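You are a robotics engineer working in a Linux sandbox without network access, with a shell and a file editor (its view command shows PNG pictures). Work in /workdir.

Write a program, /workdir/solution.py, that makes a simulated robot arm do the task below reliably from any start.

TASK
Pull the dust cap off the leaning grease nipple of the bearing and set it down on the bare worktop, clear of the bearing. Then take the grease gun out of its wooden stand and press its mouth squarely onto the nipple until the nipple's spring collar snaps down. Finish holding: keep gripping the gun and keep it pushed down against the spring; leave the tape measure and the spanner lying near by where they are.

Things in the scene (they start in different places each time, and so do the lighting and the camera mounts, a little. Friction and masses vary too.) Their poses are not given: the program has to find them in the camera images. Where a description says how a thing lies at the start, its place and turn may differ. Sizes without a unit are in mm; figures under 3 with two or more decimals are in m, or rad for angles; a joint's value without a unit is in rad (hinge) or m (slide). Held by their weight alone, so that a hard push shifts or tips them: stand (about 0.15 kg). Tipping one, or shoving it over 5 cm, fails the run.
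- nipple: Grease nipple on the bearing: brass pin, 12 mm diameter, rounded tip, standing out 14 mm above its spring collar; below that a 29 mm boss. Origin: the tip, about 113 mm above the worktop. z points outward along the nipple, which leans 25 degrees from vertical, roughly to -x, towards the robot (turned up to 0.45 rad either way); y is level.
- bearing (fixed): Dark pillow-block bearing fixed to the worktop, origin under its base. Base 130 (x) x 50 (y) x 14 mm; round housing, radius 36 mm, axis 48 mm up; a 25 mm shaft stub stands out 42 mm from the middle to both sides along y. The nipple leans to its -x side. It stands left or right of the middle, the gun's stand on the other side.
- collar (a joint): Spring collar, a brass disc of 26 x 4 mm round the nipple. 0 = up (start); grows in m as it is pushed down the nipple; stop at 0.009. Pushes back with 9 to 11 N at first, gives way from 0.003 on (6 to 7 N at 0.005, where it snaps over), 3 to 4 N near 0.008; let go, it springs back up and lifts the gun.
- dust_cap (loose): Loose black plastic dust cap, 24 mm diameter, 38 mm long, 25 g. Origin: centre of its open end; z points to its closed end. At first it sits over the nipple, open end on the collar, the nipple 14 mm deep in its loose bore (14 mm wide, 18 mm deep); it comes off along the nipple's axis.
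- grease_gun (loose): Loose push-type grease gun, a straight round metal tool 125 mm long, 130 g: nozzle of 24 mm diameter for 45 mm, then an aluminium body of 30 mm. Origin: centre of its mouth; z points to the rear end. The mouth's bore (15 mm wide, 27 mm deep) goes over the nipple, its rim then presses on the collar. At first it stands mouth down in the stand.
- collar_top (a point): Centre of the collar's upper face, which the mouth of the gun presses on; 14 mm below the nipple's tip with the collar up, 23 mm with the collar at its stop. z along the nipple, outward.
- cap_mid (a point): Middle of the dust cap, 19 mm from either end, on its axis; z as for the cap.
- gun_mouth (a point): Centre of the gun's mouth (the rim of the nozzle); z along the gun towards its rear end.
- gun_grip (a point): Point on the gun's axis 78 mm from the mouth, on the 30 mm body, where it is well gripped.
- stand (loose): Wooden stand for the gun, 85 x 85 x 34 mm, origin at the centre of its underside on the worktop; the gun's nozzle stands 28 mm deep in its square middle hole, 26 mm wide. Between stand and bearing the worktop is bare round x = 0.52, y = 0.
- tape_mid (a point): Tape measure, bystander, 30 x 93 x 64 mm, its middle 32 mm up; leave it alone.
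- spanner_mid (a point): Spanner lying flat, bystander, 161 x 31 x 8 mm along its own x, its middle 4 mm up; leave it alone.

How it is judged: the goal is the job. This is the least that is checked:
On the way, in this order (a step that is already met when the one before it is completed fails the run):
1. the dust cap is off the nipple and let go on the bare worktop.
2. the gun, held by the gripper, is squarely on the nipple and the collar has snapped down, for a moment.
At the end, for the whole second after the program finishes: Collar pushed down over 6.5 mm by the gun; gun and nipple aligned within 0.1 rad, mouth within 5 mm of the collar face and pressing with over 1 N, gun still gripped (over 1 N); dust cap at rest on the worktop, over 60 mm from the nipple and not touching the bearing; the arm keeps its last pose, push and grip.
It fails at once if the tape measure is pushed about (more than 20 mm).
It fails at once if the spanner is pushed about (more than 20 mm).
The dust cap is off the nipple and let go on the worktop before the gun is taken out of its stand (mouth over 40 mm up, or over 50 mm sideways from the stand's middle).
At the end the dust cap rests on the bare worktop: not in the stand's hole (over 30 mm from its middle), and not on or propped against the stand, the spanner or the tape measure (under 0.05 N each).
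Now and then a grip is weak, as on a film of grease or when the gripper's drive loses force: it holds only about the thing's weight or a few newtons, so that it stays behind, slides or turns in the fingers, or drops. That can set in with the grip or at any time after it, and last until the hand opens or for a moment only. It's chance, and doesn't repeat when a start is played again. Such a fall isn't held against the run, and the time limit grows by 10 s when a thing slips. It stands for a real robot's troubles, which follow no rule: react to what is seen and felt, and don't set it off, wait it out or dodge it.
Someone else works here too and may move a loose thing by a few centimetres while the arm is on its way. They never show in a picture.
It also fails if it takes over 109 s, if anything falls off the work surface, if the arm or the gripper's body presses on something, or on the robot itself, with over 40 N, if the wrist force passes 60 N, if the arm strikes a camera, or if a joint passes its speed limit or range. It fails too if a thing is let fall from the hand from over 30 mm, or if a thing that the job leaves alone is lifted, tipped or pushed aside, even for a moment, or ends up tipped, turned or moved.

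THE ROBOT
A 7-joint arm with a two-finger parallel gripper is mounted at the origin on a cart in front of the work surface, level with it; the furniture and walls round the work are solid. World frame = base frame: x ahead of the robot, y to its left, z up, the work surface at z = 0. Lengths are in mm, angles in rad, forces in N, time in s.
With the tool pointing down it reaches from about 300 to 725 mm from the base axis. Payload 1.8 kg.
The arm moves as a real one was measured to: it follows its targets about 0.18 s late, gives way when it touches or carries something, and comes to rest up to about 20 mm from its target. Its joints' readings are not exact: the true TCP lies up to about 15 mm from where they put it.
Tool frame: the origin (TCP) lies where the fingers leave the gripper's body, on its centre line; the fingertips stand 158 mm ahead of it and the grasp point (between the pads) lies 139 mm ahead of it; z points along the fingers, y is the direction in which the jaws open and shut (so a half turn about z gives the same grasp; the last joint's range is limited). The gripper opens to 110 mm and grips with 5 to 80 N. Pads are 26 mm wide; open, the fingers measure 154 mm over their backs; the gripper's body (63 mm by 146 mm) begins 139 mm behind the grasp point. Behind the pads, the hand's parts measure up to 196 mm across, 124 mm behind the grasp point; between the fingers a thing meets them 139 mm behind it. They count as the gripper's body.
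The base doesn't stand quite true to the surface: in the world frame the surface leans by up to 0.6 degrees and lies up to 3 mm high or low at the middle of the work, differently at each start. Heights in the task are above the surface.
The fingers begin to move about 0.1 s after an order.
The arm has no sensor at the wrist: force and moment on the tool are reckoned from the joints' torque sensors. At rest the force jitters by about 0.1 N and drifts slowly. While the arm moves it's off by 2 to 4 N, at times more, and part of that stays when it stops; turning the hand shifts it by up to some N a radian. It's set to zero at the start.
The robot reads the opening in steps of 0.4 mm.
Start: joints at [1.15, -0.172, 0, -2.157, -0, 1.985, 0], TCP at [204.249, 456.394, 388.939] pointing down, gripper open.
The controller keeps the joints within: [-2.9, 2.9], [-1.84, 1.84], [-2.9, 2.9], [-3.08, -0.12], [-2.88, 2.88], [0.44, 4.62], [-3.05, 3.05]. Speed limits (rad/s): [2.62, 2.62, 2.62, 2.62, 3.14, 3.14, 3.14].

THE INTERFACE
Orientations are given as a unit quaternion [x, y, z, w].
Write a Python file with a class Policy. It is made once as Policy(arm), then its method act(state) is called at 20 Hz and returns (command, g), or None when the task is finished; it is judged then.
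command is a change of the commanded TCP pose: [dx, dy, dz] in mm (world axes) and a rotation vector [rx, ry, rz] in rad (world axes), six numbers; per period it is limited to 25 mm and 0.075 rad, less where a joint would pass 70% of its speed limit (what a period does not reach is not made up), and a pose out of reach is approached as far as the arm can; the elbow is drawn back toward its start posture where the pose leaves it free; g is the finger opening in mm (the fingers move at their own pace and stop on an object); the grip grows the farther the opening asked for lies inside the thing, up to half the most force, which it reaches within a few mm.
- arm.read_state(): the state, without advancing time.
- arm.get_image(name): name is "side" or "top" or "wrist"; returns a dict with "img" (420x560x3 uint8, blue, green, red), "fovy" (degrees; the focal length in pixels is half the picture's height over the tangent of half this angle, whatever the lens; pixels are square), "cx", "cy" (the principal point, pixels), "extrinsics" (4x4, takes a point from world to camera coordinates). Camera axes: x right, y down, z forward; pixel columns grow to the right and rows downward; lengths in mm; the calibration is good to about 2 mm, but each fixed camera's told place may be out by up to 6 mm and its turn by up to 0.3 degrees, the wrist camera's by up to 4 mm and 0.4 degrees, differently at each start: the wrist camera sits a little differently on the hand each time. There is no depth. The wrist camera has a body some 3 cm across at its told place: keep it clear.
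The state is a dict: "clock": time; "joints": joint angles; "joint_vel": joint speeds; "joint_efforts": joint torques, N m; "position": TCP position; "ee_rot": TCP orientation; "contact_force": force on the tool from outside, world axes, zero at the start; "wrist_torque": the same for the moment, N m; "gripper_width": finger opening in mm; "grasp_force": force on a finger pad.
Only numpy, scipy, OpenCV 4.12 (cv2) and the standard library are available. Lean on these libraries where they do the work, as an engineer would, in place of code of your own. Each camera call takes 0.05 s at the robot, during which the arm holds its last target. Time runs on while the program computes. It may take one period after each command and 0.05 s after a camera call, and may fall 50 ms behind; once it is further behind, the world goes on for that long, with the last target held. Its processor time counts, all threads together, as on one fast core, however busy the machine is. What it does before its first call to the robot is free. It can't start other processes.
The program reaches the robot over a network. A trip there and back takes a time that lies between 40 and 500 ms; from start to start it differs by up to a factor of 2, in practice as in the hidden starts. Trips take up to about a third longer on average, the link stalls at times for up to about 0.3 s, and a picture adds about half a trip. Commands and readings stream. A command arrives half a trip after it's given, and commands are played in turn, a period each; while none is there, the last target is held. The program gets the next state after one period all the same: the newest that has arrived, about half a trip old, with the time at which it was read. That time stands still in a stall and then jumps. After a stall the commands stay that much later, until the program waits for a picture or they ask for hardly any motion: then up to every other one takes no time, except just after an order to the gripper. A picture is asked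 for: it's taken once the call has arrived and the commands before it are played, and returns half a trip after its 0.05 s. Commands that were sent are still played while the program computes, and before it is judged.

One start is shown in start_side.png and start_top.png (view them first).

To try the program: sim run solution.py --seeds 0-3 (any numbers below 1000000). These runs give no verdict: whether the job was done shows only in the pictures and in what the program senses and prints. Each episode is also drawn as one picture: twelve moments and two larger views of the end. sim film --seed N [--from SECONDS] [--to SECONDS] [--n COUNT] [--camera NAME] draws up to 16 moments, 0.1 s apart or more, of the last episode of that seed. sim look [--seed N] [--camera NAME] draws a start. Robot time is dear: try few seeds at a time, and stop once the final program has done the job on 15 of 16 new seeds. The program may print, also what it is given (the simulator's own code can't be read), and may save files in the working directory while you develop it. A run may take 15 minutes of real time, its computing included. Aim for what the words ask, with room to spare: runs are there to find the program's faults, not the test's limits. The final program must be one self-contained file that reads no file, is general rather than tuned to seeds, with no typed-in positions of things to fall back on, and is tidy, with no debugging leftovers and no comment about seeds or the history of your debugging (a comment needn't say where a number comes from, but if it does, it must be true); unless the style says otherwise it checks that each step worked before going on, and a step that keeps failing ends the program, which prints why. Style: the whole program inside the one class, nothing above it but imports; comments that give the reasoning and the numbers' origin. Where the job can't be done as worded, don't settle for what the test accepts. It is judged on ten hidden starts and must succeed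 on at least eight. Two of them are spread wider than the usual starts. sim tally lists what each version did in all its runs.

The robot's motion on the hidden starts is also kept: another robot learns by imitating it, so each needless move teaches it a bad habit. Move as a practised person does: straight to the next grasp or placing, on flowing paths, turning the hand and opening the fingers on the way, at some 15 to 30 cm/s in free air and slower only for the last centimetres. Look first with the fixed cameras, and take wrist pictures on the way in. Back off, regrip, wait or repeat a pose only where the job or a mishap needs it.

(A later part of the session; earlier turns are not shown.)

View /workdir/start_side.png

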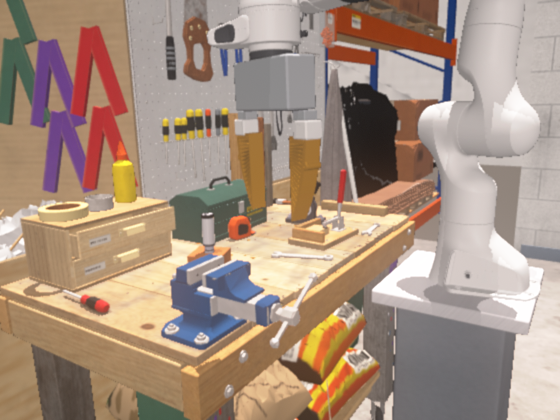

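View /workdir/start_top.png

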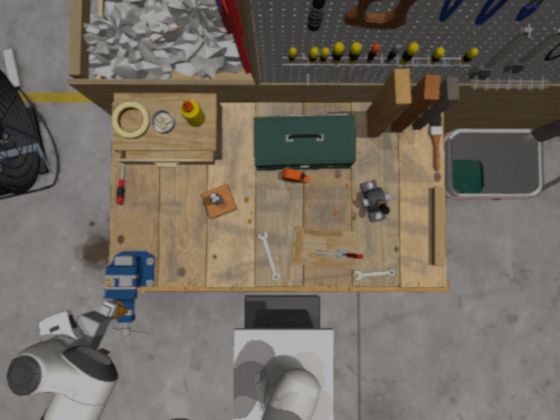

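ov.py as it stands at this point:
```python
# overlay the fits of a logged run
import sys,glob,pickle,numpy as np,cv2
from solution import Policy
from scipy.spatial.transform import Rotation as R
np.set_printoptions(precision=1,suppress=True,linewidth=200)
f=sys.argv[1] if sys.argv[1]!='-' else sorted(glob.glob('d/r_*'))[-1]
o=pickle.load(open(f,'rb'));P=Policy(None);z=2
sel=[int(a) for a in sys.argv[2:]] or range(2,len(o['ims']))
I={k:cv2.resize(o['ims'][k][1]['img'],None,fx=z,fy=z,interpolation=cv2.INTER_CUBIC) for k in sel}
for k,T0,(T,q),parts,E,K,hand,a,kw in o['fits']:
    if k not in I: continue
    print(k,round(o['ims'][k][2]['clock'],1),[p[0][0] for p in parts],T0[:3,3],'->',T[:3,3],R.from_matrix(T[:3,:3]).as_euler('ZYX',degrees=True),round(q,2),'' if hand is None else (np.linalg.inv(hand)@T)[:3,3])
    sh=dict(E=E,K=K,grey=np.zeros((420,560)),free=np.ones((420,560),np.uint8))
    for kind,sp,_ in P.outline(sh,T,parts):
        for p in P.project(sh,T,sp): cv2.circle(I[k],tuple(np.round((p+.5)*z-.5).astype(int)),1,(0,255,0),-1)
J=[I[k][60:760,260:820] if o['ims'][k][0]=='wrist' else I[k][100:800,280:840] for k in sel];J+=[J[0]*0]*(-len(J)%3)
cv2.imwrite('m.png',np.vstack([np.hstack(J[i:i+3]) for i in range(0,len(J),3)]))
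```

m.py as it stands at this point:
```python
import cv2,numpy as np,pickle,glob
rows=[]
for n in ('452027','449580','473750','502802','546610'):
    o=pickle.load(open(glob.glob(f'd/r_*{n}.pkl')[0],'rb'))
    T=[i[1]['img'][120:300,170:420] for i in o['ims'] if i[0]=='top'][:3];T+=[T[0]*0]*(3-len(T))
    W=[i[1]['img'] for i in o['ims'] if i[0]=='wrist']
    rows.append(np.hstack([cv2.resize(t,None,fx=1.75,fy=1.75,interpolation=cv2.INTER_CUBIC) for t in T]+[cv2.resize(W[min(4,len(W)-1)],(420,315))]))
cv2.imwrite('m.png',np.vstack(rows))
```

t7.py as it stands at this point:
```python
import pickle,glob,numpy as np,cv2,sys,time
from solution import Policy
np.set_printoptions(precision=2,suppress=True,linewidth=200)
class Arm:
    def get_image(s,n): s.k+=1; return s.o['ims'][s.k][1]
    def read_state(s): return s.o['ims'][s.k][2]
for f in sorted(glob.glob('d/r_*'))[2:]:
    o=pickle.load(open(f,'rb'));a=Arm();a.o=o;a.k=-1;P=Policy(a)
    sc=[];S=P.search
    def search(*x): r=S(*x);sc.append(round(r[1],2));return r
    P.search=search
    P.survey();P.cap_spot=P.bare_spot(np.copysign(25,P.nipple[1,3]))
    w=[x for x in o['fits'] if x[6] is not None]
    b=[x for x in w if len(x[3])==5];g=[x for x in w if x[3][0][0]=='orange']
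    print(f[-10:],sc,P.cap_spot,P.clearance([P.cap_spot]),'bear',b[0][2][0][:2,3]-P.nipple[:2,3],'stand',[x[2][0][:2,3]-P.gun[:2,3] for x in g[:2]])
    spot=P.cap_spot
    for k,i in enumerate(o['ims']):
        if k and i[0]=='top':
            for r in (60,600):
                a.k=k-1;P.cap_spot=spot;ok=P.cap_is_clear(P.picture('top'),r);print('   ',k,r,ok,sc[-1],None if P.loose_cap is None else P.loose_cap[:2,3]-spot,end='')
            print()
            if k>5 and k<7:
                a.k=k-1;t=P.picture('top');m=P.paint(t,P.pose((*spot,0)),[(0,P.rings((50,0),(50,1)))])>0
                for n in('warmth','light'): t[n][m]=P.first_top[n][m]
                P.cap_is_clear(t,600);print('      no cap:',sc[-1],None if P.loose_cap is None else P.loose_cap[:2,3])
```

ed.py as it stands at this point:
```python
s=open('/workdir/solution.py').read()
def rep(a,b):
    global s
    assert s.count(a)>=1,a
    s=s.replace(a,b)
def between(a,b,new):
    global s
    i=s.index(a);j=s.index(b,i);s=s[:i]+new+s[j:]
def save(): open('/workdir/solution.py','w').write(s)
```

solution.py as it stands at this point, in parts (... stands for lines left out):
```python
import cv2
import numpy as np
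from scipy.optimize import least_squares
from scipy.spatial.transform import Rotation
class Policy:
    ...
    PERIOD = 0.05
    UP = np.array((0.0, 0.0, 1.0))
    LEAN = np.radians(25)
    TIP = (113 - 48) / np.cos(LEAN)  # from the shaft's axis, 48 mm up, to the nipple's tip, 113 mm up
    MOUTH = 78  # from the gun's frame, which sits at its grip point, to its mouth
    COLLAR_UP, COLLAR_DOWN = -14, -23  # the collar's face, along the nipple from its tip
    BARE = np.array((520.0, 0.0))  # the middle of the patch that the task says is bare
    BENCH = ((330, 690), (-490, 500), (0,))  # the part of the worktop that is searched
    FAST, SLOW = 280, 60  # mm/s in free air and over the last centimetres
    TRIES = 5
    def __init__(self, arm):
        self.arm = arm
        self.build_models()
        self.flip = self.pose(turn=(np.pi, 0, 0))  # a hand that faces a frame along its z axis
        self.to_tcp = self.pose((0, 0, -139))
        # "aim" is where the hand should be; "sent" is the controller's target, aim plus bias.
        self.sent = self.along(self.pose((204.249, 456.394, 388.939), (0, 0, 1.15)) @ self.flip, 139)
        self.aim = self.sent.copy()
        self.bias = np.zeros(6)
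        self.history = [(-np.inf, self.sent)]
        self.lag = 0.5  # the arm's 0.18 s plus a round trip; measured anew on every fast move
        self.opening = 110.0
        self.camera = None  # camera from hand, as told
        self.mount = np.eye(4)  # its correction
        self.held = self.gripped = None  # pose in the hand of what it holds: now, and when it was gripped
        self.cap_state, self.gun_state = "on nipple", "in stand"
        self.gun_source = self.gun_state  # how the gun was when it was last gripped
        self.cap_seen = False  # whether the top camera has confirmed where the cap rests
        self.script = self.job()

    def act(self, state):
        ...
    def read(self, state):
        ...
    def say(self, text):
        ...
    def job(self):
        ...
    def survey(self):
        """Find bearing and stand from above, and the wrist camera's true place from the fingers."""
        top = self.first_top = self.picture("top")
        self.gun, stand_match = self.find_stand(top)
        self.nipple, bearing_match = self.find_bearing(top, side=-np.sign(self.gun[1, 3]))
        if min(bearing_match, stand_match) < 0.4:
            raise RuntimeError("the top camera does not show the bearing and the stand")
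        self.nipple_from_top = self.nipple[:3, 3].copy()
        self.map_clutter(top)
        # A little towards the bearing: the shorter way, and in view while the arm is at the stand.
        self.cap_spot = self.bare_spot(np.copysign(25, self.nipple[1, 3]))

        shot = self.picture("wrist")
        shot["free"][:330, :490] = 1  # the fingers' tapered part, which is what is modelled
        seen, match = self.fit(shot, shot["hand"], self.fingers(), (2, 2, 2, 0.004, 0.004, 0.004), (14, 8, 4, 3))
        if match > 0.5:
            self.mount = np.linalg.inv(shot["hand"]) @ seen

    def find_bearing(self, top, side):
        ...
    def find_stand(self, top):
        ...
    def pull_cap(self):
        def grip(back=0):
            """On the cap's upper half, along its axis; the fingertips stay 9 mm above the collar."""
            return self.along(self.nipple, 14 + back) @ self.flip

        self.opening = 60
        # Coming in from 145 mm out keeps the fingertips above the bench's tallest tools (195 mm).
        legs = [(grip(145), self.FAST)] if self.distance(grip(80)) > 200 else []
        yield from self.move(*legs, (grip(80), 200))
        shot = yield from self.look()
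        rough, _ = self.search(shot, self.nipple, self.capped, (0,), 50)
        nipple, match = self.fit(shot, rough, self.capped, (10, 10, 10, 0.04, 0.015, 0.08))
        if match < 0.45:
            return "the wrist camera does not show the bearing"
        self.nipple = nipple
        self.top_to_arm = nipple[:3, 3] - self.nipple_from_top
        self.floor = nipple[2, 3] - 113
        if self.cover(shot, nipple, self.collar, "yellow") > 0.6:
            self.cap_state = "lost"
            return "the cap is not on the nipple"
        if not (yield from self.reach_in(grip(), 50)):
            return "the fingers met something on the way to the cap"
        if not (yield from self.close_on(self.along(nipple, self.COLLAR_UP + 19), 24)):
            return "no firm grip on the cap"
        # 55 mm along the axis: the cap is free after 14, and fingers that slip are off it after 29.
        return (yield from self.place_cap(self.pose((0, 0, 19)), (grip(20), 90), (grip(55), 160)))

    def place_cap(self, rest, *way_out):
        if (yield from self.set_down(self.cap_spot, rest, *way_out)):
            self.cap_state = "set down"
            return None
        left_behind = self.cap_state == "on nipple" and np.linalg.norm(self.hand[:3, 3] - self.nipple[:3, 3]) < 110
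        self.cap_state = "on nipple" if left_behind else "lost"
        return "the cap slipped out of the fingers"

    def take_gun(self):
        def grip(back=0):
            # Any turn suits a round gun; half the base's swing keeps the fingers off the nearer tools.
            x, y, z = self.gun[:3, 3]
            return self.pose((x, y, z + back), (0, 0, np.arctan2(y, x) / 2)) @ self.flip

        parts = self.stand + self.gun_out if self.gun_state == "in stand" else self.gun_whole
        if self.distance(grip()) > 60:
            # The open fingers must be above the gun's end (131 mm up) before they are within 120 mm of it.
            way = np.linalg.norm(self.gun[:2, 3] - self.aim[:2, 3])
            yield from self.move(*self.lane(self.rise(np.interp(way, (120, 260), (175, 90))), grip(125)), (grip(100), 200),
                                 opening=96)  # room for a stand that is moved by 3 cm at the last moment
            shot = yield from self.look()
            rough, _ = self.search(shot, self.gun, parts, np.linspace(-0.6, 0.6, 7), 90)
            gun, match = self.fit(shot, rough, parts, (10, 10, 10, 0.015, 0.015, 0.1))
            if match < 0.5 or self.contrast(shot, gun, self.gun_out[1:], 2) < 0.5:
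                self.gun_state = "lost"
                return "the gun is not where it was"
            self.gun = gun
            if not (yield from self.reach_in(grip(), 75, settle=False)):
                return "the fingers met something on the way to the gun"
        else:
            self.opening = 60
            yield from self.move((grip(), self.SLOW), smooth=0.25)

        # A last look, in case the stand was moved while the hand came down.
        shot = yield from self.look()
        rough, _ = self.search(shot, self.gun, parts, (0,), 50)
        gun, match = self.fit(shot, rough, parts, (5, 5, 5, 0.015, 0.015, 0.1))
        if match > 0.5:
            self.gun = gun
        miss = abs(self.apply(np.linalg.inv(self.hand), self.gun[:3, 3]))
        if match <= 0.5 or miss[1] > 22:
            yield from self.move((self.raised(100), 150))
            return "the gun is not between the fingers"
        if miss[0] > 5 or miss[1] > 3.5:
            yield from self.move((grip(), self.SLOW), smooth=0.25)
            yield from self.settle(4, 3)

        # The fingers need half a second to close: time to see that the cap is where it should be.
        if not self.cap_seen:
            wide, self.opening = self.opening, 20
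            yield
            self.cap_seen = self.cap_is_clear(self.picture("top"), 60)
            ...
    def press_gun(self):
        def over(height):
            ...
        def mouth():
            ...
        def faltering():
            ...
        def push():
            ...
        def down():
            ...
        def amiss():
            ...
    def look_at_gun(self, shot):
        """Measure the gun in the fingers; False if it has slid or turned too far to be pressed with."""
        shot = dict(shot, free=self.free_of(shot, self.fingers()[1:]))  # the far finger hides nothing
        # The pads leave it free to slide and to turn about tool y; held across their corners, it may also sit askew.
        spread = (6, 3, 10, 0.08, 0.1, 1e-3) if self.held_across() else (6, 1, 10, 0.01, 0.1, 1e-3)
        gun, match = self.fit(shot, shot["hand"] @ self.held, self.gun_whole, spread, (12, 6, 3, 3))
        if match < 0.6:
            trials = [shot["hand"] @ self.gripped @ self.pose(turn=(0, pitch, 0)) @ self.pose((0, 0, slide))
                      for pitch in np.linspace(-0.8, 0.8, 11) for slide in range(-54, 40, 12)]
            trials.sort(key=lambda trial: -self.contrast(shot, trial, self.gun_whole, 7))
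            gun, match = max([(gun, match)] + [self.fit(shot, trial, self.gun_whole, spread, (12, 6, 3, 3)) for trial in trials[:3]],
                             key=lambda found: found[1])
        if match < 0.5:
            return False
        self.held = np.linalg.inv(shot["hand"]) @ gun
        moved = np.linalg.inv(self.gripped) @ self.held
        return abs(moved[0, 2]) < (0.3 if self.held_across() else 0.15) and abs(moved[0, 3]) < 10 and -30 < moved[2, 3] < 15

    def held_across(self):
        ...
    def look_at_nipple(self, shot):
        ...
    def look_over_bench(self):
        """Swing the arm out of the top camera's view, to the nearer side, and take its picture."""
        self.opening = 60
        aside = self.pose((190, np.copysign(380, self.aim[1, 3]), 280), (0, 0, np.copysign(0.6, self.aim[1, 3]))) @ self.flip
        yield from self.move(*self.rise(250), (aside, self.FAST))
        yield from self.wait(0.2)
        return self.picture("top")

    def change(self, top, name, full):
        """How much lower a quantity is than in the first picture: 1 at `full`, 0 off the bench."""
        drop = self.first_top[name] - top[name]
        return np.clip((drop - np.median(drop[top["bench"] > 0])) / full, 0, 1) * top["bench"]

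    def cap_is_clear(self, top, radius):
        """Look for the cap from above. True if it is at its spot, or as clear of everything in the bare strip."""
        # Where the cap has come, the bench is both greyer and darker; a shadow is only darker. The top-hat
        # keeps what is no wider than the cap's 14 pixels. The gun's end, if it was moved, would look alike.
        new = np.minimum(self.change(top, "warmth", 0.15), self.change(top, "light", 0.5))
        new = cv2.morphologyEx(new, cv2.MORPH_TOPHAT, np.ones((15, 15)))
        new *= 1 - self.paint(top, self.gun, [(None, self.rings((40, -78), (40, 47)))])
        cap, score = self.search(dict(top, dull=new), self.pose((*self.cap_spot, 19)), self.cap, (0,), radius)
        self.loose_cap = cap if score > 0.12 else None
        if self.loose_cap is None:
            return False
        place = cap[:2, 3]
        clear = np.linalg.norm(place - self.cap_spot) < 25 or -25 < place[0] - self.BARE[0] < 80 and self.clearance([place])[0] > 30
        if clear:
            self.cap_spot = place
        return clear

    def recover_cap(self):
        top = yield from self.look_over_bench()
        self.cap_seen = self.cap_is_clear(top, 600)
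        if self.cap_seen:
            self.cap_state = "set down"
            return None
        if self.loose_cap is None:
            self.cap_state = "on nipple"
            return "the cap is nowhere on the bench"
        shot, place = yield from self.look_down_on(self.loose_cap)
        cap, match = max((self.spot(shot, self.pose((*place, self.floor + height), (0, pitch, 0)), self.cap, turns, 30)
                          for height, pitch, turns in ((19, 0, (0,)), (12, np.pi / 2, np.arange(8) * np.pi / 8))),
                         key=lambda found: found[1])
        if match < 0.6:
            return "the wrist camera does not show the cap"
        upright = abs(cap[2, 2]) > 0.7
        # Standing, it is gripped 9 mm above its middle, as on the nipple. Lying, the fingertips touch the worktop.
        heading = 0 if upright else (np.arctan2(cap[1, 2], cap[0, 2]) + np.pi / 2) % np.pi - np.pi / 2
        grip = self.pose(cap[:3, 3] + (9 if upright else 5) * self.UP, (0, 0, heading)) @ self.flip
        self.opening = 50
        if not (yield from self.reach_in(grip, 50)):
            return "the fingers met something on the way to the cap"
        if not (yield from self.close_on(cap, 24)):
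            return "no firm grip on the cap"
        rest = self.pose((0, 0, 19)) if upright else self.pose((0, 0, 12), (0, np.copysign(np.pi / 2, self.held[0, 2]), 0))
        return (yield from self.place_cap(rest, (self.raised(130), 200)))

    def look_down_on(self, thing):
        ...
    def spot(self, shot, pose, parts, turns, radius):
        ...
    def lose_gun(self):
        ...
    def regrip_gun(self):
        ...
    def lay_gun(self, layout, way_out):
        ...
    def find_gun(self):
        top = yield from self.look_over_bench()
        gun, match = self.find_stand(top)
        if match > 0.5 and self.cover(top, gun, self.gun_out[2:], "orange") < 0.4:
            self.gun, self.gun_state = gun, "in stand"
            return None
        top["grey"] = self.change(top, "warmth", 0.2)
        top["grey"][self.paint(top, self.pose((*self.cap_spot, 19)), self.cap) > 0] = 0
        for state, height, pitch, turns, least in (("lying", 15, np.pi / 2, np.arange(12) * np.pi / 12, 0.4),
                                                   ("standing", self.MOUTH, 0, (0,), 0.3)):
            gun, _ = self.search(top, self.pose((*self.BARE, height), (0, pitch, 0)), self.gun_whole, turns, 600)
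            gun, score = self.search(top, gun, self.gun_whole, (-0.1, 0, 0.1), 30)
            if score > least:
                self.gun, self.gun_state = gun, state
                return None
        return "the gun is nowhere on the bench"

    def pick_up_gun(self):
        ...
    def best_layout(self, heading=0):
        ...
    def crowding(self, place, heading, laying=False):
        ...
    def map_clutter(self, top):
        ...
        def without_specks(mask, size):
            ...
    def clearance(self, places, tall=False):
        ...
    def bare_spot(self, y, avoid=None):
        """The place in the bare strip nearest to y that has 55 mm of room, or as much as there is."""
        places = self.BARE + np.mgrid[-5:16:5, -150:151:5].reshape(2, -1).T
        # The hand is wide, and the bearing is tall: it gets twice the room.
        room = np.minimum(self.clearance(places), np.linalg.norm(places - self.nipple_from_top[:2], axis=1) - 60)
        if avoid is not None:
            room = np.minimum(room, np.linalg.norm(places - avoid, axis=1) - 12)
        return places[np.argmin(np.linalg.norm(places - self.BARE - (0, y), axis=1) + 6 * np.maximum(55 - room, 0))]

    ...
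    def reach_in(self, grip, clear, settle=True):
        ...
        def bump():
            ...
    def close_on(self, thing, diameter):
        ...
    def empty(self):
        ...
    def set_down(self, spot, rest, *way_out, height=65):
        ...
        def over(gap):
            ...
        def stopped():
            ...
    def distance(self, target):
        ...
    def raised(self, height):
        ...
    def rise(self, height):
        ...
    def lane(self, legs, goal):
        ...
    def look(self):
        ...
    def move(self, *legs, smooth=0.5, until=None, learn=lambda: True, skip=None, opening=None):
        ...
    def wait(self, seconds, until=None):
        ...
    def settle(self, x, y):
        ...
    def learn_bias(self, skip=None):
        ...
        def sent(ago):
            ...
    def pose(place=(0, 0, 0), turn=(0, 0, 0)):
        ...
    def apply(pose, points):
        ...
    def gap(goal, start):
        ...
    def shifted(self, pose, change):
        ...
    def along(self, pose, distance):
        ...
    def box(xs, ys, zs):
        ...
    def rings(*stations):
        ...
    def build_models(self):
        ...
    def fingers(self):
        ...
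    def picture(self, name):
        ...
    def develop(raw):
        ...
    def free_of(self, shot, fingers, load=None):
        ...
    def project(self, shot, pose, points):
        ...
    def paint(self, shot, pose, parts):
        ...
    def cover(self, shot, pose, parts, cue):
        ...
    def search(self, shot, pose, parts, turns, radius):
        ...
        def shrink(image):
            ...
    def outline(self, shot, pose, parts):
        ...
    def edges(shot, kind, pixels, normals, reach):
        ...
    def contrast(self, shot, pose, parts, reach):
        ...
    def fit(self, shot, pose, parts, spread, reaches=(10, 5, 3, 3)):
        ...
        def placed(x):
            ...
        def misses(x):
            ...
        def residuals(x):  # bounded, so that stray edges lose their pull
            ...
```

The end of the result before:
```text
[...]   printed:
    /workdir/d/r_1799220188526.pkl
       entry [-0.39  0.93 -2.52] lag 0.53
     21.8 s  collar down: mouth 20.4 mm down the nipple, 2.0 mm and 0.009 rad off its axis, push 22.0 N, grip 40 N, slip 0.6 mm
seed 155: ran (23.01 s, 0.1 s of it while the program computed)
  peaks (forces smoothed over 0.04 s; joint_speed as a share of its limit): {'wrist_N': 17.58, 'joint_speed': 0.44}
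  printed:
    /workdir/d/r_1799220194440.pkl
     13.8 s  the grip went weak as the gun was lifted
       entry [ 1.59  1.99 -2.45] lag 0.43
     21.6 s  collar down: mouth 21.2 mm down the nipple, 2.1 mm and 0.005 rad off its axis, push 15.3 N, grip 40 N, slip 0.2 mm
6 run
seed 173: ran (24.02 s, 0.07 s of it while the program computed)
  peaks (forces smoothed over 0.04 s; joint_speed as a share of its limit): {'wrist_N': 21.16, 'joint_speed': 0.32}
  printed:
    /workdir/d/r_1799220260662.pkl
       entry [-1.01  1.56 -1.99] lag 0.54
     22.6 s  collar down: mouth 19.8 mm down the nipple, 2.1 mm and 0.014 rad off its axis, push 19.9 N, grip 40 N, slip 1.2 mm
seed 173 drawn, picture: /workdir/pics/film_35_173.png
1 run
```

```bash
cd /workdir; python3 ov.py d/r_1799220138774.pkl | head -8; cat > m.py <<'E'
import cv2,numpy as np,pickle,glob
o=pickle.load(open('d/r_1799220138774.pkl','rb'))
T=[cv2.resize(o['ims'][k][1]['img'][110:320,150:430],None,fx=2,fy=2,interpolation=cv2.INTER_CUBIC) for k in (0,5,6)]
W=[o['ims'][k][1]['img'] for k in (2,4,7)]
cv2.imwrite('m.png',np.vstack([np.hstack(T),np.hstack(W)]))
E
python3 m.py; python3 t7.py 2>/dev/null | grep -A4 138774
```

View /workdir/m.png

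```text
2 3.4 ['g', 'g', 'g', 'y', 'd'] [535.8 113.8 112.3] -> [536.2 112.8 112.3] [ 17.7 -26.4  -0.7] 0.99 [ 12.1   8.3 101.8]
3 11.0 ['o', 'g', 'g', 'd'] [ 538.  -385.8   84. ] -> [ 538.1 -386.5   87.4] [21.4  0.1 -1.3] 0.99 [ 5.4 10.7 97.3]
4 12.5 ['o', 'g', 'g', 'd'] [ 538.7 -384.7   87.4] -> [ 538.8 -384.7   87.8] [21.6  0.2 -1.5] 0.97 [-1.1 -0.3  5.6]
7 19.4 ['d'] [609.3 -45.   18.3] -> [610.1 -47.8  18.2] [0.  0.1 0.3] 0.32 [ 69.9  17.3 163.8]
7 19.4 ['d'] [612.7 -40.5  11.3] -> [609.2 -40.5  11.3] [22.6 89.8 -0.1] 0.11 [ 68.7  10.1 170.8]
9 25.5 ['d'] [618.7 -40.8  18.3] -> [610.8 -43.7  18.1] [-0. -1.  0.] 0.21 [ 68.1  12.4 165.4]
9 25.5 ['d'] [609.3 -48.4  11.3] -> [608.  -46.7  10.5] [-21.8  89.8 179.3] 0.31 [ 65.6  15.7 173. ]
11 31.7 ['d'] [617.3 -39.2  18.3] -> [610.9 -44.   18.1] [ 0.  -0.9 -0.1] 0.24 [ 68.   13.1 165.6]
138774.pkl [0.57, 0.68, 0.55, 0.58] [520.   0.] [65.47] bear [ 7.71 -5.57] stand [array([ -1.6 , -14.33]), array([ -0.84, -12.55])]
    5 60 False 0.09 None    5 600 False 0.52 [  64.09 -351.44]
    6 60 False 0.08 None    6 600 False 0.41 [ 75.83 -31.23]
      no cap: 0.41 [595.83 -31.23]
    8 60 False 0.06 None    8 600 False 0.4 [ 75.83 -31.23]
```

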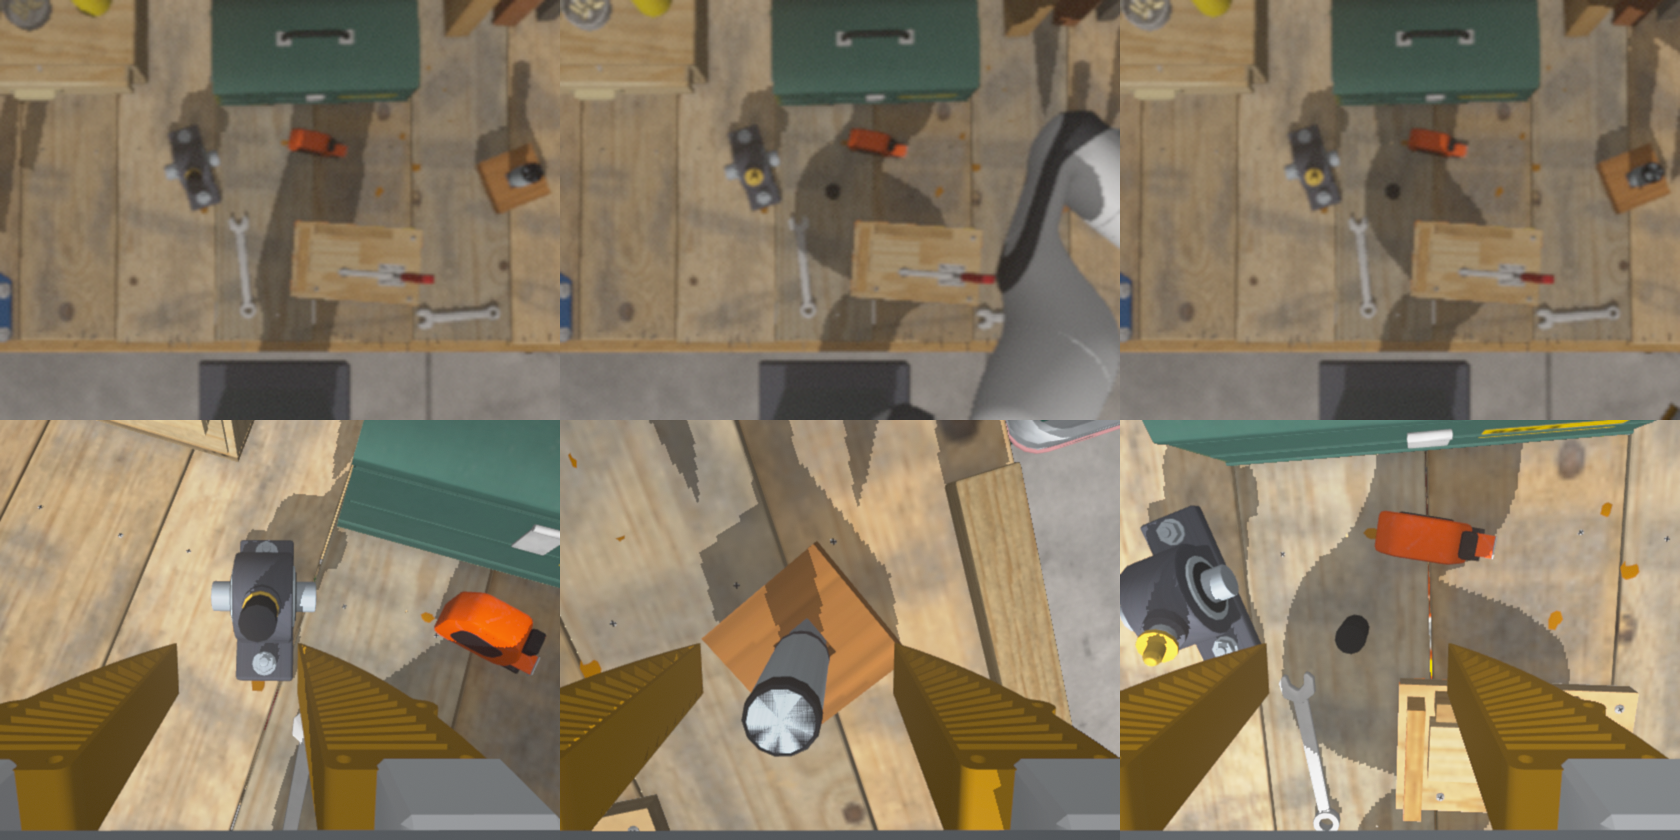

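```bash
cd /workdir; python3 - <<'E'
from ed import *
between("    def change(self","        cap, score = self.search(dict(top, dull",'''    def greyer(self, top):
        """From 0 to 1, how far each bit of the bench has lost its colour since the first picture."""
        drop = self.first_top["warmth"] - top["warmth"]
        return np.clip((drop - np.median(drop[top["bench"] > 0])) / 0.2, 0, 1) * top["bench"]

    def cap_is_clear(self, top, radius):
        """Look for the cap from above. True if it is at its spot, or as clear of everything in the bare strip."""
        # The cap is a new dark blot no wider than 14 pixels, which the arm's shadow is not. It is
        # greyer than the wood too, unless haze tints it. The gun's end and the tape's edges look alike.
        now, first = (cv2.morphologyEx(shot["light"], cv2.MORPH_BLACKHAT, np.ones((15, 15))) for shot in (top, self.first_top))
        new = np.clip((now - first) / 0.5, 0, 1) * (0.6 + 0.4 * self.greyer(top)) * top["bench"]
        new[cv2.dilate(np.uint8(top["painted"]), np.ones((3, 3))) > 0] = 0
        for thing in [self.gun, *self.not_cap]:
            new[self.paint(top, thing, [(None, self.rings((30, -50), (30, 47)))]) > 0] = 0
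''')
rep('top["grey"] = self.change(top, "warmth", 0.2)','top["grey"] = self.greyer(top)')
rep("self.cap_seen = self.cap_is_clear(top, 600)","self.cap_seen = self.cap_is_clear(top, 600)")
rep('''        if match < 0.6:
            return "the wrist camera does not show the cap"''','''        if match < 0.6:
            self.not_cap.append(self.loose_cap)
            return "the wrist camera does not show the cap"''')
rep("        self.script = self.job()","        self.not_cap = []  # blots in the top picture that turned out to be something else\n        self.script = self.job()")
rep("self.cap_is_clear(self.picture(\"top\"), 60)","self.cap_is_clear(self.picture(\"top\"), 25, 60)")
rep("self.cap_is_clear(top, 600)","self.cap_is_clear(top, 600)")
rep("def cap_is_clear(self, top, radius):","def cap_is_clear(self, top, *radii):")
between("        cap, score = self.search(dict(top, dull","        if self.loose_cap is None:\n            return False",'''        found = (self.search(dict(top, dull=new), self.pose((*self.cap_spot, 19)), self.cap, (0,), radius) for radius in radii)
        self.loose_cap = next((cap for cap, score in found if score > 0.14), None)
''')
rep("        place = cap[:2, 3]\n        clear = np.linalg.norm(place - self.cap_spot) < 25","        place = self.loose_cap[:2, 3]\n        clear = np.linalg.norm(place - self.cap_spot) < 30")
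save()
E
cat > t7.py <<'E'
import pickle,glob,numpy as np,cv2,sys,time
from solution import Policy
np.set_printoptions(precision=0,suppress=True,linewidth=200)
class Arm:
    def get_image(s,n): s.k+=1; return s.o['ims'][s.k][1]
    def read_state(s): return s.o['ims'][s.k][2]
for f in sorted(glob.glob('d/r_*'))[2:]:
    o=pickle.load(open(f,'rb'));a=Arm();a.o=o;a.k=-1;P=Policy(a)
    sc=[];S=P.search
    def search(*x): r=S(*x);sc.append(round(r[1],2));return r
    P.search=search;P.survey();spot=P.cap_spot;print(f[-10:],end=' ')
    for k,i in [x for x in enumerate(o['ims']) if x[0] and x[1][0]=='top'][:2]:
        away=i[2]['position'][0]<280
        a.k=k-1;P.cap_spot=spot;t=P.picture('top');ok=P.cap_is_clear(t,*((600,) if away else (25,60)));c=P.loose_cap
        print('|',k,'away' if away else '',ok,sc[-1],None if c is None else c[:2,3]-spot,end=' ')
        if c is not None: P.not_cap=[c];P.cap_is_clear(t,600 if away else 40);print('next',sc[-1],end=' ');P.not_cap=[]
    print()
E
python3 t7.py
```

```text
449580.pkl | 5  True 0.6 [ -7. -12.] next 0.0 | 6 away True 0.6 [ -7. -12.] next 0.16 
452027.pkl | 5  True 0.53 [0. 6.] next 0.0 | 6 away True 0.53 [0. 6.] next 0.19 
465335.pkl | 5  True 0.57 [-7. -6.] next 0.13 
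473750.pkl | 5  True 0.61 [ -7. -13.] next 0.0 | 6 away True 0.61 [ -7. -13.] next 0.34 
502802.pkl | 5  True 0.49 [-0.  6.] next 0.0 | 6 away True 0.5 [-0.  6.] next 0.15 
538568.pkl | 5  True 0.62 [-13.  -6.] next 0.0 
546610.pkl | 5  True 0.61 [0. 6.] next 0.0 | 6 away True 0.61 [0. 6.] next 0.13 
550079.pkl | 4 away True 0.62 [-6. -6.] next 0.15 | 7  True 0.62 [-6. -6.] next 0.0 
817020.pkl | 5  True 0.62 [ -7. -12.] next 0.01 
818786.pkl | 5  True 0.52 [0. 6.] next 0.0 
819693.pkl | 5  True 0.52 [0. 0.] next 0.0 
821644.pkl | 5  True 0.48 [-0.  6.] next 0.0 
869492.pkl | 5  True 0.54 [-19. -13.] next 0.07 
871631.pkl | 5  True 0.66 [-6. -7.] next 0.0 
874090.pkl | 5  True 0.53 [-6. -6.] next 0.0 
901482.pkl | 4 away True 0.6 [-6.  0.] next 0.37 | 6 away True 0.6 [-6.  0.] next 0.31 
024742.pkl | 5  True 0.6 [-6.  0.] next 0.0 | 6 away True 0.6 [-6.  0.] next 0.34 
025596.pkl | 5  True 0.54 [0. 6.] next 0.0 | 6 away True 0.54 [0. 6.] next 0.14 
162154.pkl | 3 away False 0.66 [ 7. 57.] next 0.21 | 5 away False 0.65 [ 7. 57.] next 0.2 
280399.pkl | 5  True 0.53 [0. 6.] next 0.0 
472684.pkl | 5  True 0.6 [-6. -6.] next 0.0 | 6 away True 0.6 [-6. -6.] next 0.34 
473710.pkl | 5  True 0.54 [0. 6.] next 0.0 | 6 away True 0.54 [0. 6.] next 0.26 
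475817.pkl | 5  True 0.59 [-13. -13.] next 0.0 | 6 away True 0.6 [-13. -13.] next 0.26 
138774.pkl | 5  True 0.36 [-0.  6.] next 0.01 | 6 away True 0.36 [-0.  6.] next 0.22 
138829.pkl | 5  True 0.67 [-13.  -6.] next 0.0 
140258.pkl | 5  True 0.61 [ 0. 13.] next 0.0 
143201.pkl | 5  True 0.63 [-6.  0.] next 0.0 
188526.pkl | 5  True 0.64 [-13.  -6.] next 0.04 
194440.pkl | 5  True 0.54 [0. 0.] next 0.29 
260662.pkl | 5  True 0.44 [ 0. -6.] next 0.0
```

```bash
cd /workdir; python3 - <<'E'
from ed import *
import ed
rep("if score > 0.14)","if score > 0.22)")
ed.s=ed.s.replace("self.nipple_from_top = self.nipple[:3, 3].copy()","self.nipple_from_top = self.nipple").replace("- self.nipple_from_top\n","- self.nipple_from_top[:3, 3]\n").replace("self.nipple_from_top[:2]","self.nipple_from_top[:2, 3]")
rep('''        self.cap_seen = self.cap_is_clear(top, 600)
''','''        # Bare brass is far brighter than the cap was.
        if self.cover(top, self.nipple_from_top, self.collar, "light") < self.cover(self.first_top, self.nipple_from_top, self.collar, "light") + 0.1:
            self.cap_state = "on nipple"
            return None
        self.cap_seen = self.cap_is_clear(top, 600)
''')
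rep('''        if self.cover(top, self.nipple_from_top, self.collar, "light") < self.cover(self.first_top, self.nipple_from_top, self.collar, "light") + 0.1:
''','''        now, first = (self.cover(shot, self.nipple_from_top, self.collar, "light") for shot in (top, self.first_top))
        if now < first + 0.1:
''')
rep('''            self.cap_state = "on nipple"
            return "the cap is nowhere''','''            return "the cap is nowhere''')
save()
E
cat > t11.py <<'E'
exec(open('t7.py').read().split("    for k,i in")[0]+'''
    k=[k for k,i in enumerate(o['ims']) if k and i[0]=='top'][0];a.k=k-1;t=P.picture('top')
    print(round(P.cover(t,P.nipple_from_top,P.collar,'light')-P.cover(P.first_top,P.nipple_from_top,P.collar,'light'),2),end='; ')
''')
E
python3 t11.py; echo; awk 'length>130{print FNR": "length}' solution.py; sed -n 255,660p solution.py
```

```text
449580.pkl 1.03; 452027.pkl 0.96; 465335.pkl 1.03; 473750.pkl 1.1; 502802.pkl 0.55; 538568.pkl 1.01; 546610.pkl 1.03; 550079.pkl 0.97; 817020.pkl 1.03; 818786.pkl 0.96; 819693.pkl 0.86; 821644.pkl 0.56; 869492.pkl 0.86; 871631.pkl 1.02; 874090.pkl 0.66; 901482.pkl 0.98; 024742.pkl 0.98; 025596.pkl 0.54; 162154.pkl 0.99; 280399.pkl 0.61; 472684.pkl 0.98; 473710.pkl 0.54; 475817.pkl 0.95; 138774.pkl 0.65; 138829.pkl 1.02; 140258.pkl 1.01; 143201.pkl 1.08; 188526.pkl 0.92; 194440.pkl 1.24; 260662.pkl 0.32; 
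303: 133
352: 132
392: 133
464: 139
834: 134
        axis, unloaded, before = self.nipple[:3, 2], self.force, self.held

        def push():
            return (self.force - unloaded) @ axis

        def down():
            """Past the snap and on the spring, or over the nipple with more force than the spring has."""
            return mouth()[2] < self.COLLAR_DOWN + 4.5 and push() > 6 or mouth()[2] < self.COLLAR_UP - 2 and push() > 19

        def amiss():
            """Caught on the tip, pushing too hard, or past the stop because the gun slides in the fingers."""
            return push() > (9 if mouth()[2] > -8 else 28) or mouth()[2] < self.COLLAR_DOWN - 8 or self.empty()

        # The rounded tip guides a mouth that is up to about 4 mm off, and an even pace from 25 mm out lets
        # the bias settle within that. At 600 mm from its base the arm gives about 0.8 N/mm, so aiming
        # 18 mm past the stop overcomes the spring's 11 N; its give grows as the square of its reach.
        beyond = self.COLLAR_DOWN - 18 * (np.linalg.norm(self.nipple[:2, 3]) / 600) ** 2
        legs = (over(25), self.SLOW), (over(self.COLLAR_UP + 8), 30), (over(beyond), 45)
        if (yield from self.move(*legs, smooth=0.25, until=amiss, learn=lambda: mouth()[2] > 0, skip=axis)):
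            if not (yield from self.wait(self.lag + 0.2, until=lambda: down() or amiss())):
                yield from self.move((over(beyond - 22), 15), smooth=0.1, until=lambda: down() or amiss(), learn=None)
        shot = self.picture("wrist")
        if self.empty():
            return self.lose_gun()
        in_place = self.look_at_gun(shot)
        slip = np.linalg.norm(self.gap(self.held, before)[:3])
        x, y, depth = mouth()
        tilt = np.arccos(min(1, (self.hand @ self.held)[:3, 2] @ axis))
        report = (f"mouth {-depth:.1f} mm down the nipple, {np.hypot(x, y):.1f} mm and {tilt:.3f} rad off its axis, "
                  f"push {push():.1f} N, grip {self.squeeze:.0f} N, slip {slip:.1f} mm")
        if down() and np.hypot(x, y) < 7 and tilt < 0.07 and self.squeeze > 15:
            self.say("collar down: " + report)
            return None
        if slip > 5 or self.squeeze < 15 or not in_place:
            self.gun_state = "badly held"
        yield from self.move((over(5), self.SLOW), (over(45), 120), learn=None)
        return "not seated: " + report

    def look_at_gun(self, shot):
        """Measure the gun in the fingers; False if it has slid or turned too far to be pressed with."""
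        shot = dict(shot, free=self.free_of(shot, self.fingers()[1:]))  # the far finger hides nothing
        # The pads leave it free to slide and to turn about tool y; held across their corners, it may also sit askew.
        spread = (6, 3, 10, 0.08, 0.1, 1e-3) if self.held_across() else (6, 1, 10, 0.01, 0.1, 1e-3)
        gun, match = self.fit(shot, shot["hand"] @ self.held, self.gun_whole, spread, (12, 6, 3, 3))
        if match < 0.6:
            trials = [shot["hand"] @ self.gripped @ self.pose(turn=(0, pitch, 0)) @ self.pose((0, 0, slide))
                      for pitch in np.linspace(-0.8, 0.8, 11) for slide in range(-54, 40, 12)]
            trials.sort(key=lambda trial: -self.contrast(shot, trial, self.gun_whole, 7))
            gun, match = max([(gun, match)] + [self.fit(shot, trial, self.gun_whole, spread, (12, 6, 3, 3)) for trial in trials[:3]],
                             key=lambda found: found[1])
        if match < 0.5:
            return False
        self.held = np.linalg.inv(shot["hand"]) @ gun
        moved = np.linalg.inv(self.gripped) @ self.held
        return abs(moved[0, 2]) < (0.3 if self.held_across() else 0.15) and abs(moved[0, 3]) < 10 and -30 < moved[2, 3] < 15

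    def held_across(self):
        return abs(self.gripped[0, 2]) > 0.5

    def look_at_nipple(self, shot):
        shot = dict(shot, free=self.free_of(shot, self.fingers(), self.gun_whole))
        parts = self.block + self.collar
        guess, _ = self.search(shot, self.nipple, parts, (0,), 30)
        nipple, match = self.fit(shot, guess, parts, (5, 5, 8, 0.01, 0.01, 0.02), (8, 4, 3))
        if match > 0.5:
            self.nipple = nipple
        return match > 0.5

    # ---------------------------------------------------------------- mishaps

    def look_over_bench(self):
        """Swing the arm out of the top camera's view, to the nearer side, and take its picture."""
        self.opening = 60
        aside = self.pose((190, np.copysign(380, self.aim[1, 3]), 280), (0, 0, np.copysign(0.6, self.aim[1, 3]))) @ self.flip
        yield from self.move(*self.rise(250), (aside, self.FAST))
        yield from self.wait(0.2)
        return self.picture("top")

    def greyer(self, top):
        """From 0 to 1, how far each bit of the bench has lost its colour since the first picture."""
        drop = self.first_top["warmth"] - top["warmth"]
        return np.clip((drop - np.median(drop[top["bench"] > 0])) / 0.2, 0, 1) * top["bench"]

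    def cap_is_clear(self, top, *radii):
        """Look for the cap from above. True if it is at its spot, or as clear of everything in the bare strip."""
        # The cap is a new dark blot no wider than 14 pixels, which the arm's shadow is not. It is
        # greyer than the wood too, unless haze tints it. The gun's end and the tape's edges look alike.
        now, first = (cv2.morphologyEx(shot["light"], cv2.MORPH_BLACKHAT, np.ones((15, 15))) for shot in (top, self.first_top))
        new = np.clip((now - first) / 0.5, 0, 1) * (0.6 + 0.4 * self.greyer(top)) * top["bench"]
        new[cv2.dilate(np.uint8(top["painted"]), np.ones((3, 3))) > 0] = 0
        for thing in [self.gun, *self.not_cap]:
            new[self.paint(top, thing, [(None, self.rings((30, -50), (30, 47)))]) > 0] = 0
        found = (self.search(dict(top, dull=new), self.pose((*self.cap_spot, 19)), self.cap, (0,), radius) for radius in radii)
        self.loose_cap = next((cap for cap, score in found if score > 0.22), None)
        if self.loose_cap is None:
            return False
        place = self.loose_cap[:2, 3]
        clear = np.linalg.norm(place - self.cap_spot) < 30 or -25 < place[0] - self.BARE[0] < 80 and self.clearance([place])[0] > 30
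        if clear:
            self.cap_spot = place
        return clear

    def recover_cap(self):
        top = yield from self.look_over_bench()
        # Bare brass is far brighter than the cap was.
        now, first = (self.cover(shot, self.nipple_from_top, self.collar, "light") for shot in (top, self.first_top))
        if now < first + 0.1:
            self.cap_state = "on nipple"
            return None
        self.cap_seen = self.cap_is_clear(top, 600)
        if self.cap_seen:
            self.cap_state = "set down"
            return None
        if self.loose_cap is None:
            return "the cap is nowhere on the bench"
        shot, place = yield from self.look_down_on(self.loose_cap)
        cap, match = max((self.spot(shot, self.pose((*place, self.floor + height), (0, pitch, 0)), self.cap, turns, 30)
                          for height, pitch, turns in ((19, 0, (0,)), (12, np.pi / 2, np.arange(8) * np.pi / 8))),
                         key=lambda found: found[1])
        if match < 0.6:
            self.not_cap.append(self.loose_cap)
            return "the wrist camera does not show the cap"
        upright = abs(cap[2, 2]) > 0.7
        # Standing, it is gripped 9 mm above its middle, as on the nipple. Lying, the fingertips touch the worktop.
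        heading = 0 if upright else (np.arctan2(cap[1, 2], cap[0, 2]) + np.pi / 2) % np.pi - np.pi / 2
        grip = self.pose(cap[:3, 3] + (9 if upright else 5) * self.UP, (0, 0, heading)) @ self.flip
        self.opening = 50
        if not (yield from self.reach_in(grip, 50)):
            return "the fingers met something on the way to the cap"
        if not (yield from self.close_on(cap, 24)):
            return "no firm grip on the cap"
        rest = self.pose((0, 0, 19)) if upright else self.pose((0, 0, 12), (0, np.copysign(np.pi / 2, self.held[0, 2]), 0))
        return (yield from self.place_cap(rest, (self.raised(130), 200)))

    def look_down_on(self, thing):
        """A wrist picture of a thing seen from above, from 55 mm short of it so that the fingers hide nothing."""
        place = thing[:2, 3] + self.top_to_arm[:2]
        above = self.pose(turn=(0, 0, np.arctan2(place[1], place[0]))) @ self.pose((np.linalg.norm(place) - 55, 0, self.floor + 180))
        above = above @ self.flip
        legs = [(self.along(above, -70), self.FAST)] if self.distance(above) > 220 else self.rise(110)
        yield from self.move(*legs, (above, 200), opening=90)
        return (yield from self.look()), place

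    def spot(self, shot, pose, parts, turns, radius):
        """Find a loose thing in a wrist picture. It may lie on something, or be propped up a little."""
        rough, _ = self.search(shot, pose, parts, turns, radius)
        return self.fit(shot, rough, parts, (8, 8, 8, 0.08, 0.08, 1e-3))

    def lose_gun(self):
        left_behind = self.gun_source != "lying" and np.linalg.norm(self.hand[:2, 3] - self.gun[:2, 3]) < 30
        self.gun_state = self.gun_source if left_behind else "lost"
        return "the gun slipped out of the fingers"

    def regrip_gun(self):
        """A weak grip only ends when the hand opens, and the leaning nipple would drop the gun: use the worktop."""
        self.gun_source = "lying"
        if self.held_across():
            return (yield from self.lay_gun(self.best_layout()[0], (self.raised(10), 150)))
        spot = self.bare_spot(np.copysign(110, self.nipple[1, 3]), avoid=self.cap_spot)
        rest = self.pose((0, 0, self.MOUTH))
        if not (yield from self.set_down(spot, rest, (self.raised(10), 150), height=140)):
            return self.lose_gun()
        self.gun, self.gun_state = self.pose((*(spot + self.top_to_arm[:2]), self.floor)) @ rest, "standing"

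    def lay_gun(self, layout, way_out):
        spot, heading = layout
        rest = self.pose((0, 0, 15), (0, 0, heading)) @ self.pose(turn=(0, -np.pi / 2, 0))
        if not (yield from self.set_down(spot, rest, way_out, height=120)):
            return self.lose_gun()
        self.gun, self.gun_state = self.pose((*spot, 0)) @ rest, "lying"

    def find_gun(self):
        top = yield from self.look_over_bench()
        gun, match = self.find_stand(top)
        if match > 0.5 and self.cover(top, gun, self.gun_out[2:], "orange") < 0.4:
            self.gun, self.gun_state = gun, "in stand"
            return None
        top["grey"] = self.greyer(top)
        top["grey"][self.paint(top, self.pose((*self.cap_spot, 19)), self.cap) > 0] = 0
        for state, height, pitch, turns, least in (("lying", 15, np.pi / 2, np.arange(12) * np.pi / 12, 0.4),
                                                   ("standing", self.MOUTH, 0, (0,), 0.3)):
            gun, _ = self.search(top, self.pose((*self.BARE, height), (0, pitch, 0)), self.gun_whole, turns, 600)
            gun, score = self.search(top, gun, self.gun_whole, (-0.1, 0, 0.1), 30)
            if score > least:
                self.gun, self.gun_state = gun, state
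                return None
        return "the gun is nowhere on the bench"

    def pick_up_gun(self):
        """Grip a lying gun with the hand leaning 45 degrees to its rear: on the nipple it then leans only 20."""
        shot, place = yield from self.look_down_on(self.gun)
        guess = self.gun.copy()
        guess[:3, 3] = *place, self.floor + 15
        gun, match = max((self.spot(shot, guess, self.gun_whole, end + np.linspace(-0.2, 0.2, 5), 60) for end in (0, np.pi)),
                         key=lambda found: found[1])
        if match < 0.5:
            self.gun_state = "lost"
            return "the wrist camera does not show the gun"
        place, outward = gun[:2, 3] - self.top_to_arm[:2], np.arctan2(gun[1, 3], gun[0, 3])
        swing = np.angle(complex(-gun[0, 2], -gun[1, 2]) / np.exp(1j * outward))  # of the mouth, from outward
        if self.clearance([place], tall=True)[0] < 28:
            raise RuntimeError("the gun lies against something tall, with no room for a finger")
        # If the hand has no room to lean that way, or its wrist (240 mm behind) would be too near
        # the base or too far from it, the gun is first laid along the bare strip.
        heading = outward + swing
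        layout, lack = self.best_layout(heading)
        wrist = np.linalg.norm(place - 240 * np.array((np.cos(heading), np.sin(heading))))
        ready = abs(swing) < 2 and 360 < wrist < 660 and self.crowding(place, heading) < lack + 30
        # The pads only reach well past the gun's axis with their tips on the worktop, so aim 4 mm into it.
        grip = self.pose(gun[:3, 3] + (4 if ready else 0) * self.UP, (0, 0, outward + np.clip(swing, -2.9, 2.9)))  # the last joint's range
        grip = grip @ self.pose(turn=(0, -np.pi / 4 if ready else 0, 0)) @ self.flip
        self.opening = 56
        yield from self.move((self.pose((0, 0, 60)) @ self.along(grip, -70), 200), (self.along(grip, -70), 150))
        yield from self.look()
        if not (yield from self.reach_in(grip, 50)):
            return "the fingers met something on the way to the gun"
        if not (yield from self.close_on(gun, 30)):
            return "no firm grip on the gun"
        self.gun_source, self.gun_state = "lying", "held"
        if ready:
            return None
        trouble = yield from self.lay_gun(layout, (self.raised(130), 200))
        return trouble or "the gun had to be laid where the hand can lean over it"

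    def best_layout(self, heading=0):
        """The least crowded (place, heading of the mouth) along the bare strip, within half a turn, and its crowding."""
        layouts = [(self.BARE + (x, y), turn) for x in (0, 15) for y in range(-200, 201, 20)
                   for turn in (-1.4, 1.4) if abs(turn - heading) < 2.9]
        lacks = [self.crowding(*layout, laying=True) + 0.1 * abs(layout[0][1]) for layout in layouts]
        return layouts[np.argmin(lacks)], min(lacks)

    def crowding(self, place, heading, laying=False):
        """By how many mm a hand leaning behind a lying gun lacks room, and the gun itself if it is yet to be laid."""
        ahead = np.array((np.cos(heading), np.sin(heading)))
        lack = (55, 90, 100, 100) - self.clearance(place - np.outer((50, 110, 170, 230), ahead), tall=True)
        if laying:
            places = place + np.outer((75, 40, 0, -45), ahead)
            room = np.minimum(self.clearance(places), np.linalg.norm(places - self.cap_spot, axis=1) - 20)
            lack = np.r_[lack, 5 * ((30, 35, 50, 35) - room)]
        return np.maximum(lack, 0).sum()

    def map_clutter(self, top):
        """Distance in mm, for each pixel, to what is not bare wood; and to what is tall: painted tools and the bearing."""
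        def without_specks(mask, size):
            return cv2.morphologyEx(np.uint8(mask), cv2.MORPH_OPEN, np.ones((size, size)))

        tall = without_specks(top["painted"], 2) | self.paint(top, self.nipple, self.capped)
        everything = tall | without_specks(top["grey"] > 0.6, 2) | without_specks(top["orange"] > 0.5, 5)
        scale = self.apply(top["E"], (*self.BARE, 0))[2] / top["K"][0, 0]
        self.room = [scale * cv2.distanceTransform(1 - mask, cv2.DIST_L2, 5) for mask in (everything, tall)]

    def clearance(self, places, tall=False):
        u, v = np.round(self.project(self.first_top, np.eye(4), np.c_[places, np.zeros(len(places))])).astype(int).T
        return self.room[tall][v, u]

    def bare_spot(self, y, avoid=None):
        """The place in the bare strip nearest to y that has 55 mm of room, or as much as there is."""
        places = self.BARE + np.mgrid[-5:16:5, -150:151:5].reshape(2, -1).T
        # The hand is wide, and the bearing is tall: it gets twice the room.
        room = np.minimum(self.clearance(places), np.linalg.norm(places - self.nipple_from_top[:2, 3], axis=1) - 60)
        if avoid is not None:
            room = np.minimum(room, np.linalg.norm(places - avoid, axis=1) - 12)
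        return places[np.argmin(np.linalg.norm(places - self.BARE - (0, y), axis=1) + 6 * np.maximum(55 - room, 0))]

    # ---------------------------------------------------------------- gripping and placing

    def reach_in(self, grip, clear, settle=True):
        """Get on the approach axis by `clear` mm short of the grip, then run in along it."""
        unloaded = self.force

        def bump():
            return (unloaded - self.force) @ grip[:3, 2] > 10  # well over the 2 to 4 N of error in motion

        arrived = yield from self.move((self.along(grip, -clear), 150), (self.along(grip, -15), 130), (grip, self.SLOW),
                                       smooth=0.3, until=bump)
        if arrived and settle:
            yield from self.settle(4.5, 3)
        if arrived and not bump():
            return True
        yield from self.move((self.along(grip, -100), 150), learn=None)
        return False

    def close_on(self, thing, diameter):
        """Ask for 10 mm less than the diameter: the full 40 N, and a clear sign if the thing gets away."""
        wide, self.opening = self.opening, diameter - 10
        yield from self.wait(self.lag + 0.7, until=lambda: self.squeeze > 25)
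        if self.squeeze < 25 or abs(self.width - diameter) > 6:
            self.opening = wide
            yield from self.wait(self.lag + 0.2)
            return False
        # The pads centre the thing and square it up, leaving only its pitch about tool y.
        seen = np.linalg.inv(self.hand) @ thing
        pitch = np.arctan2(seen[0, 2], -seen[2, 2])
        self.held = self.gripped = self.pose(seen[:3, 3] * (1, 0, 1)) @ self.flip @ self.pose(turn=(0, pitch, 0))
        return True

    def empty(self):
        return self.width < self.opening + 1.5

    def set_down(self, spot, rest, *way_out, height=65):
        """Carry what is held to a spot, as the top camera sees it, and let go on touching the worktop."""
        def over(gap):
            return self.pose((*(spot + self.top_to_arm[:2]), self.floor + gap)) @ rest @ np.linalg.inv(self.held)

        def stopped():
            heights.append(self.hand[2, 3])
            return len(heights) > 3 and 0 <= abs(heights[-4] - heights[-1]) < 1 and heights[-1] - self.aim[2, 3] < 35

        # The worktop's height is known to some 5 mm. Aiming 10 mm into it presses with a few newtons,
        # and a hand that stops well short of its aim has landed.
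        legs, heights = [*self.lane(list(way_out), over(height)), (over(15), 180), (over(-10), self.SLOW)], []
        for _ in range(3):
            if not (yield from self.move(*legs, until=self.empty, learn=None)):
                break
            yield from self.wait(self.lag - 0.1)
            yield from self.wait(0.5, until=stopped)
            if self.hand[2, 3] - self.aim[2, 3] > 4:
                break
            legs = [(self.raised(-10), self.SLOW)]
        landed, self.opening = not self.empty(), 46
        yield from self.wait(0.15)
        return landed

    # ---------------------------------------------------------------- motion

    def distance(self, target):
        return np.linalg.norm(target[:3, 3] - self.aim[:3, 3])

    def raised(self, height):
        return self.pose((0, 0, height)) @ self.aim

    def rise(self, height):
        """The leg, if one is needed, that draws the hand back along the fingers to a height."""
        lift = self.floor + height - self.aim[2, 3]
        return [(self.along(self.aim, lift / self.aim[2, 2]), 200)] if lift > 0 else []

    def lane(self, legs, goal):
        """Go on from `legs` to the goal, high early and low late, bowed into the bare strip past the tall tools."""
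        start = legs[-1][0] if legs else self.aim
        change = self.gap(goal, start)
        for share in (0.25, 0.7) if abs(change[1]) > 150 else ():
            via = self.shifted(start, change * share)
            via[0, 3] = max(via[0, 3], self.BARE[0] - 30)
            via[2, 3] = start[2, 3] + change[2] * (1 - (1 - share) ** 2 if change[2] > 0 else share ** 2)
            legs = legs + [(via, self.FAST)]
        return legs + [(goal, self.FAST)]

    def look(self):
        """A wrist picture. The arm comes to rest for it, which also shows how far it is off its target."""
        for _ in range(3):
            shot = self.picture("wrist")
            miss = self.gap(self.sent, self.hand) - self.bias
            if np.linalg.norm(miss[:3]) < 30 and np.linalg.norm(miss[3:]) < 0.12:
                self.bias += 0.8 * miss
                return shot
            # More than sag and friction explain: something is in the way, or a joint's speed limit cut the move short.
            if np.linalg.norm(self.force) > 15:
                yield from self.move((self.pose((0, 0, 40)) @ self.hand, 150), learn=None)
                raise RuntimeError("something is in the hand's way")
            goal, self.aim, self.sent = self.aim, self.hand, self.shifted(self.hand, self.bias)
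            self.history = [(-np.inf, self.sent)]
            yield from self.move((goal, 150))
        raise RuntimeError("the arm cannot reach the pose it needs")

    def move(self, *legs, smooth=0.5, until=None, learn=lambda: True, skip=None, opening=None):
        """Run through (pose, speed) legs without stopping; False if `until` cut the move short.

        Averaging the constant-speed polyline over `smooth` seconds rounds its corners and its ends.
        The bias is learnt while `learn` holds, except along `skip`. The fingers take `opening` once
        they are above the things on the bench.
        """
        start = self.aim
        knots = np.array([np.zeros(6)] + [self.gap(pose, start) for pose, _ in legs])
        steps = np.diff(knots, axis=0)
        spans = np.maximum(np.linalg.norm(steps[:, :3], axis=1) / [speed for _, speed in legs],
                           np.linalg.norm(steps[:, 3:], axis=1) / 0.9)  # rad/s
        times = np.r_[0, np.cumsum(spans + 1e-3)]
        window = np.hanning(round(smooth / self.PERIOD) + 2)[1:-1]
        ticks = self.PERIOD * np.arange(2 - len(window), np.ceil(times[-1] / self.PERIOD) + len(window))
        for point in np.column_stack([np.convolve(np.interp(ticks, times, column), window / window.sum(), "valid")
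                                      for column in knots.T]):
            if until and until():
                return False
            self.aim = self.shifted(start, point)
            if opening and self.aim[2, 3] > 140:
                self.opening = opening
            if learn and learn():
                self.learn_bias(skip)
            yield
        return True

    def wait(self, seconds, until=None):
        end = self.clock + seconds
        while not (until and until()):
            if self.clock >= end:
                return False
            yield
        return True

    def settle(self, x, y):
        """Go on correcting until the hand is within x and y of its aim, in its own axes."""
        end = self.clock + self.lag + 1.2
        while self.clock < end:
            if np.all(abs(self.apply(np.linalg.inv(self.aim), self.hand[:3, 3])) < (x, y, 12)):
                return
            self.learn_bias()
```

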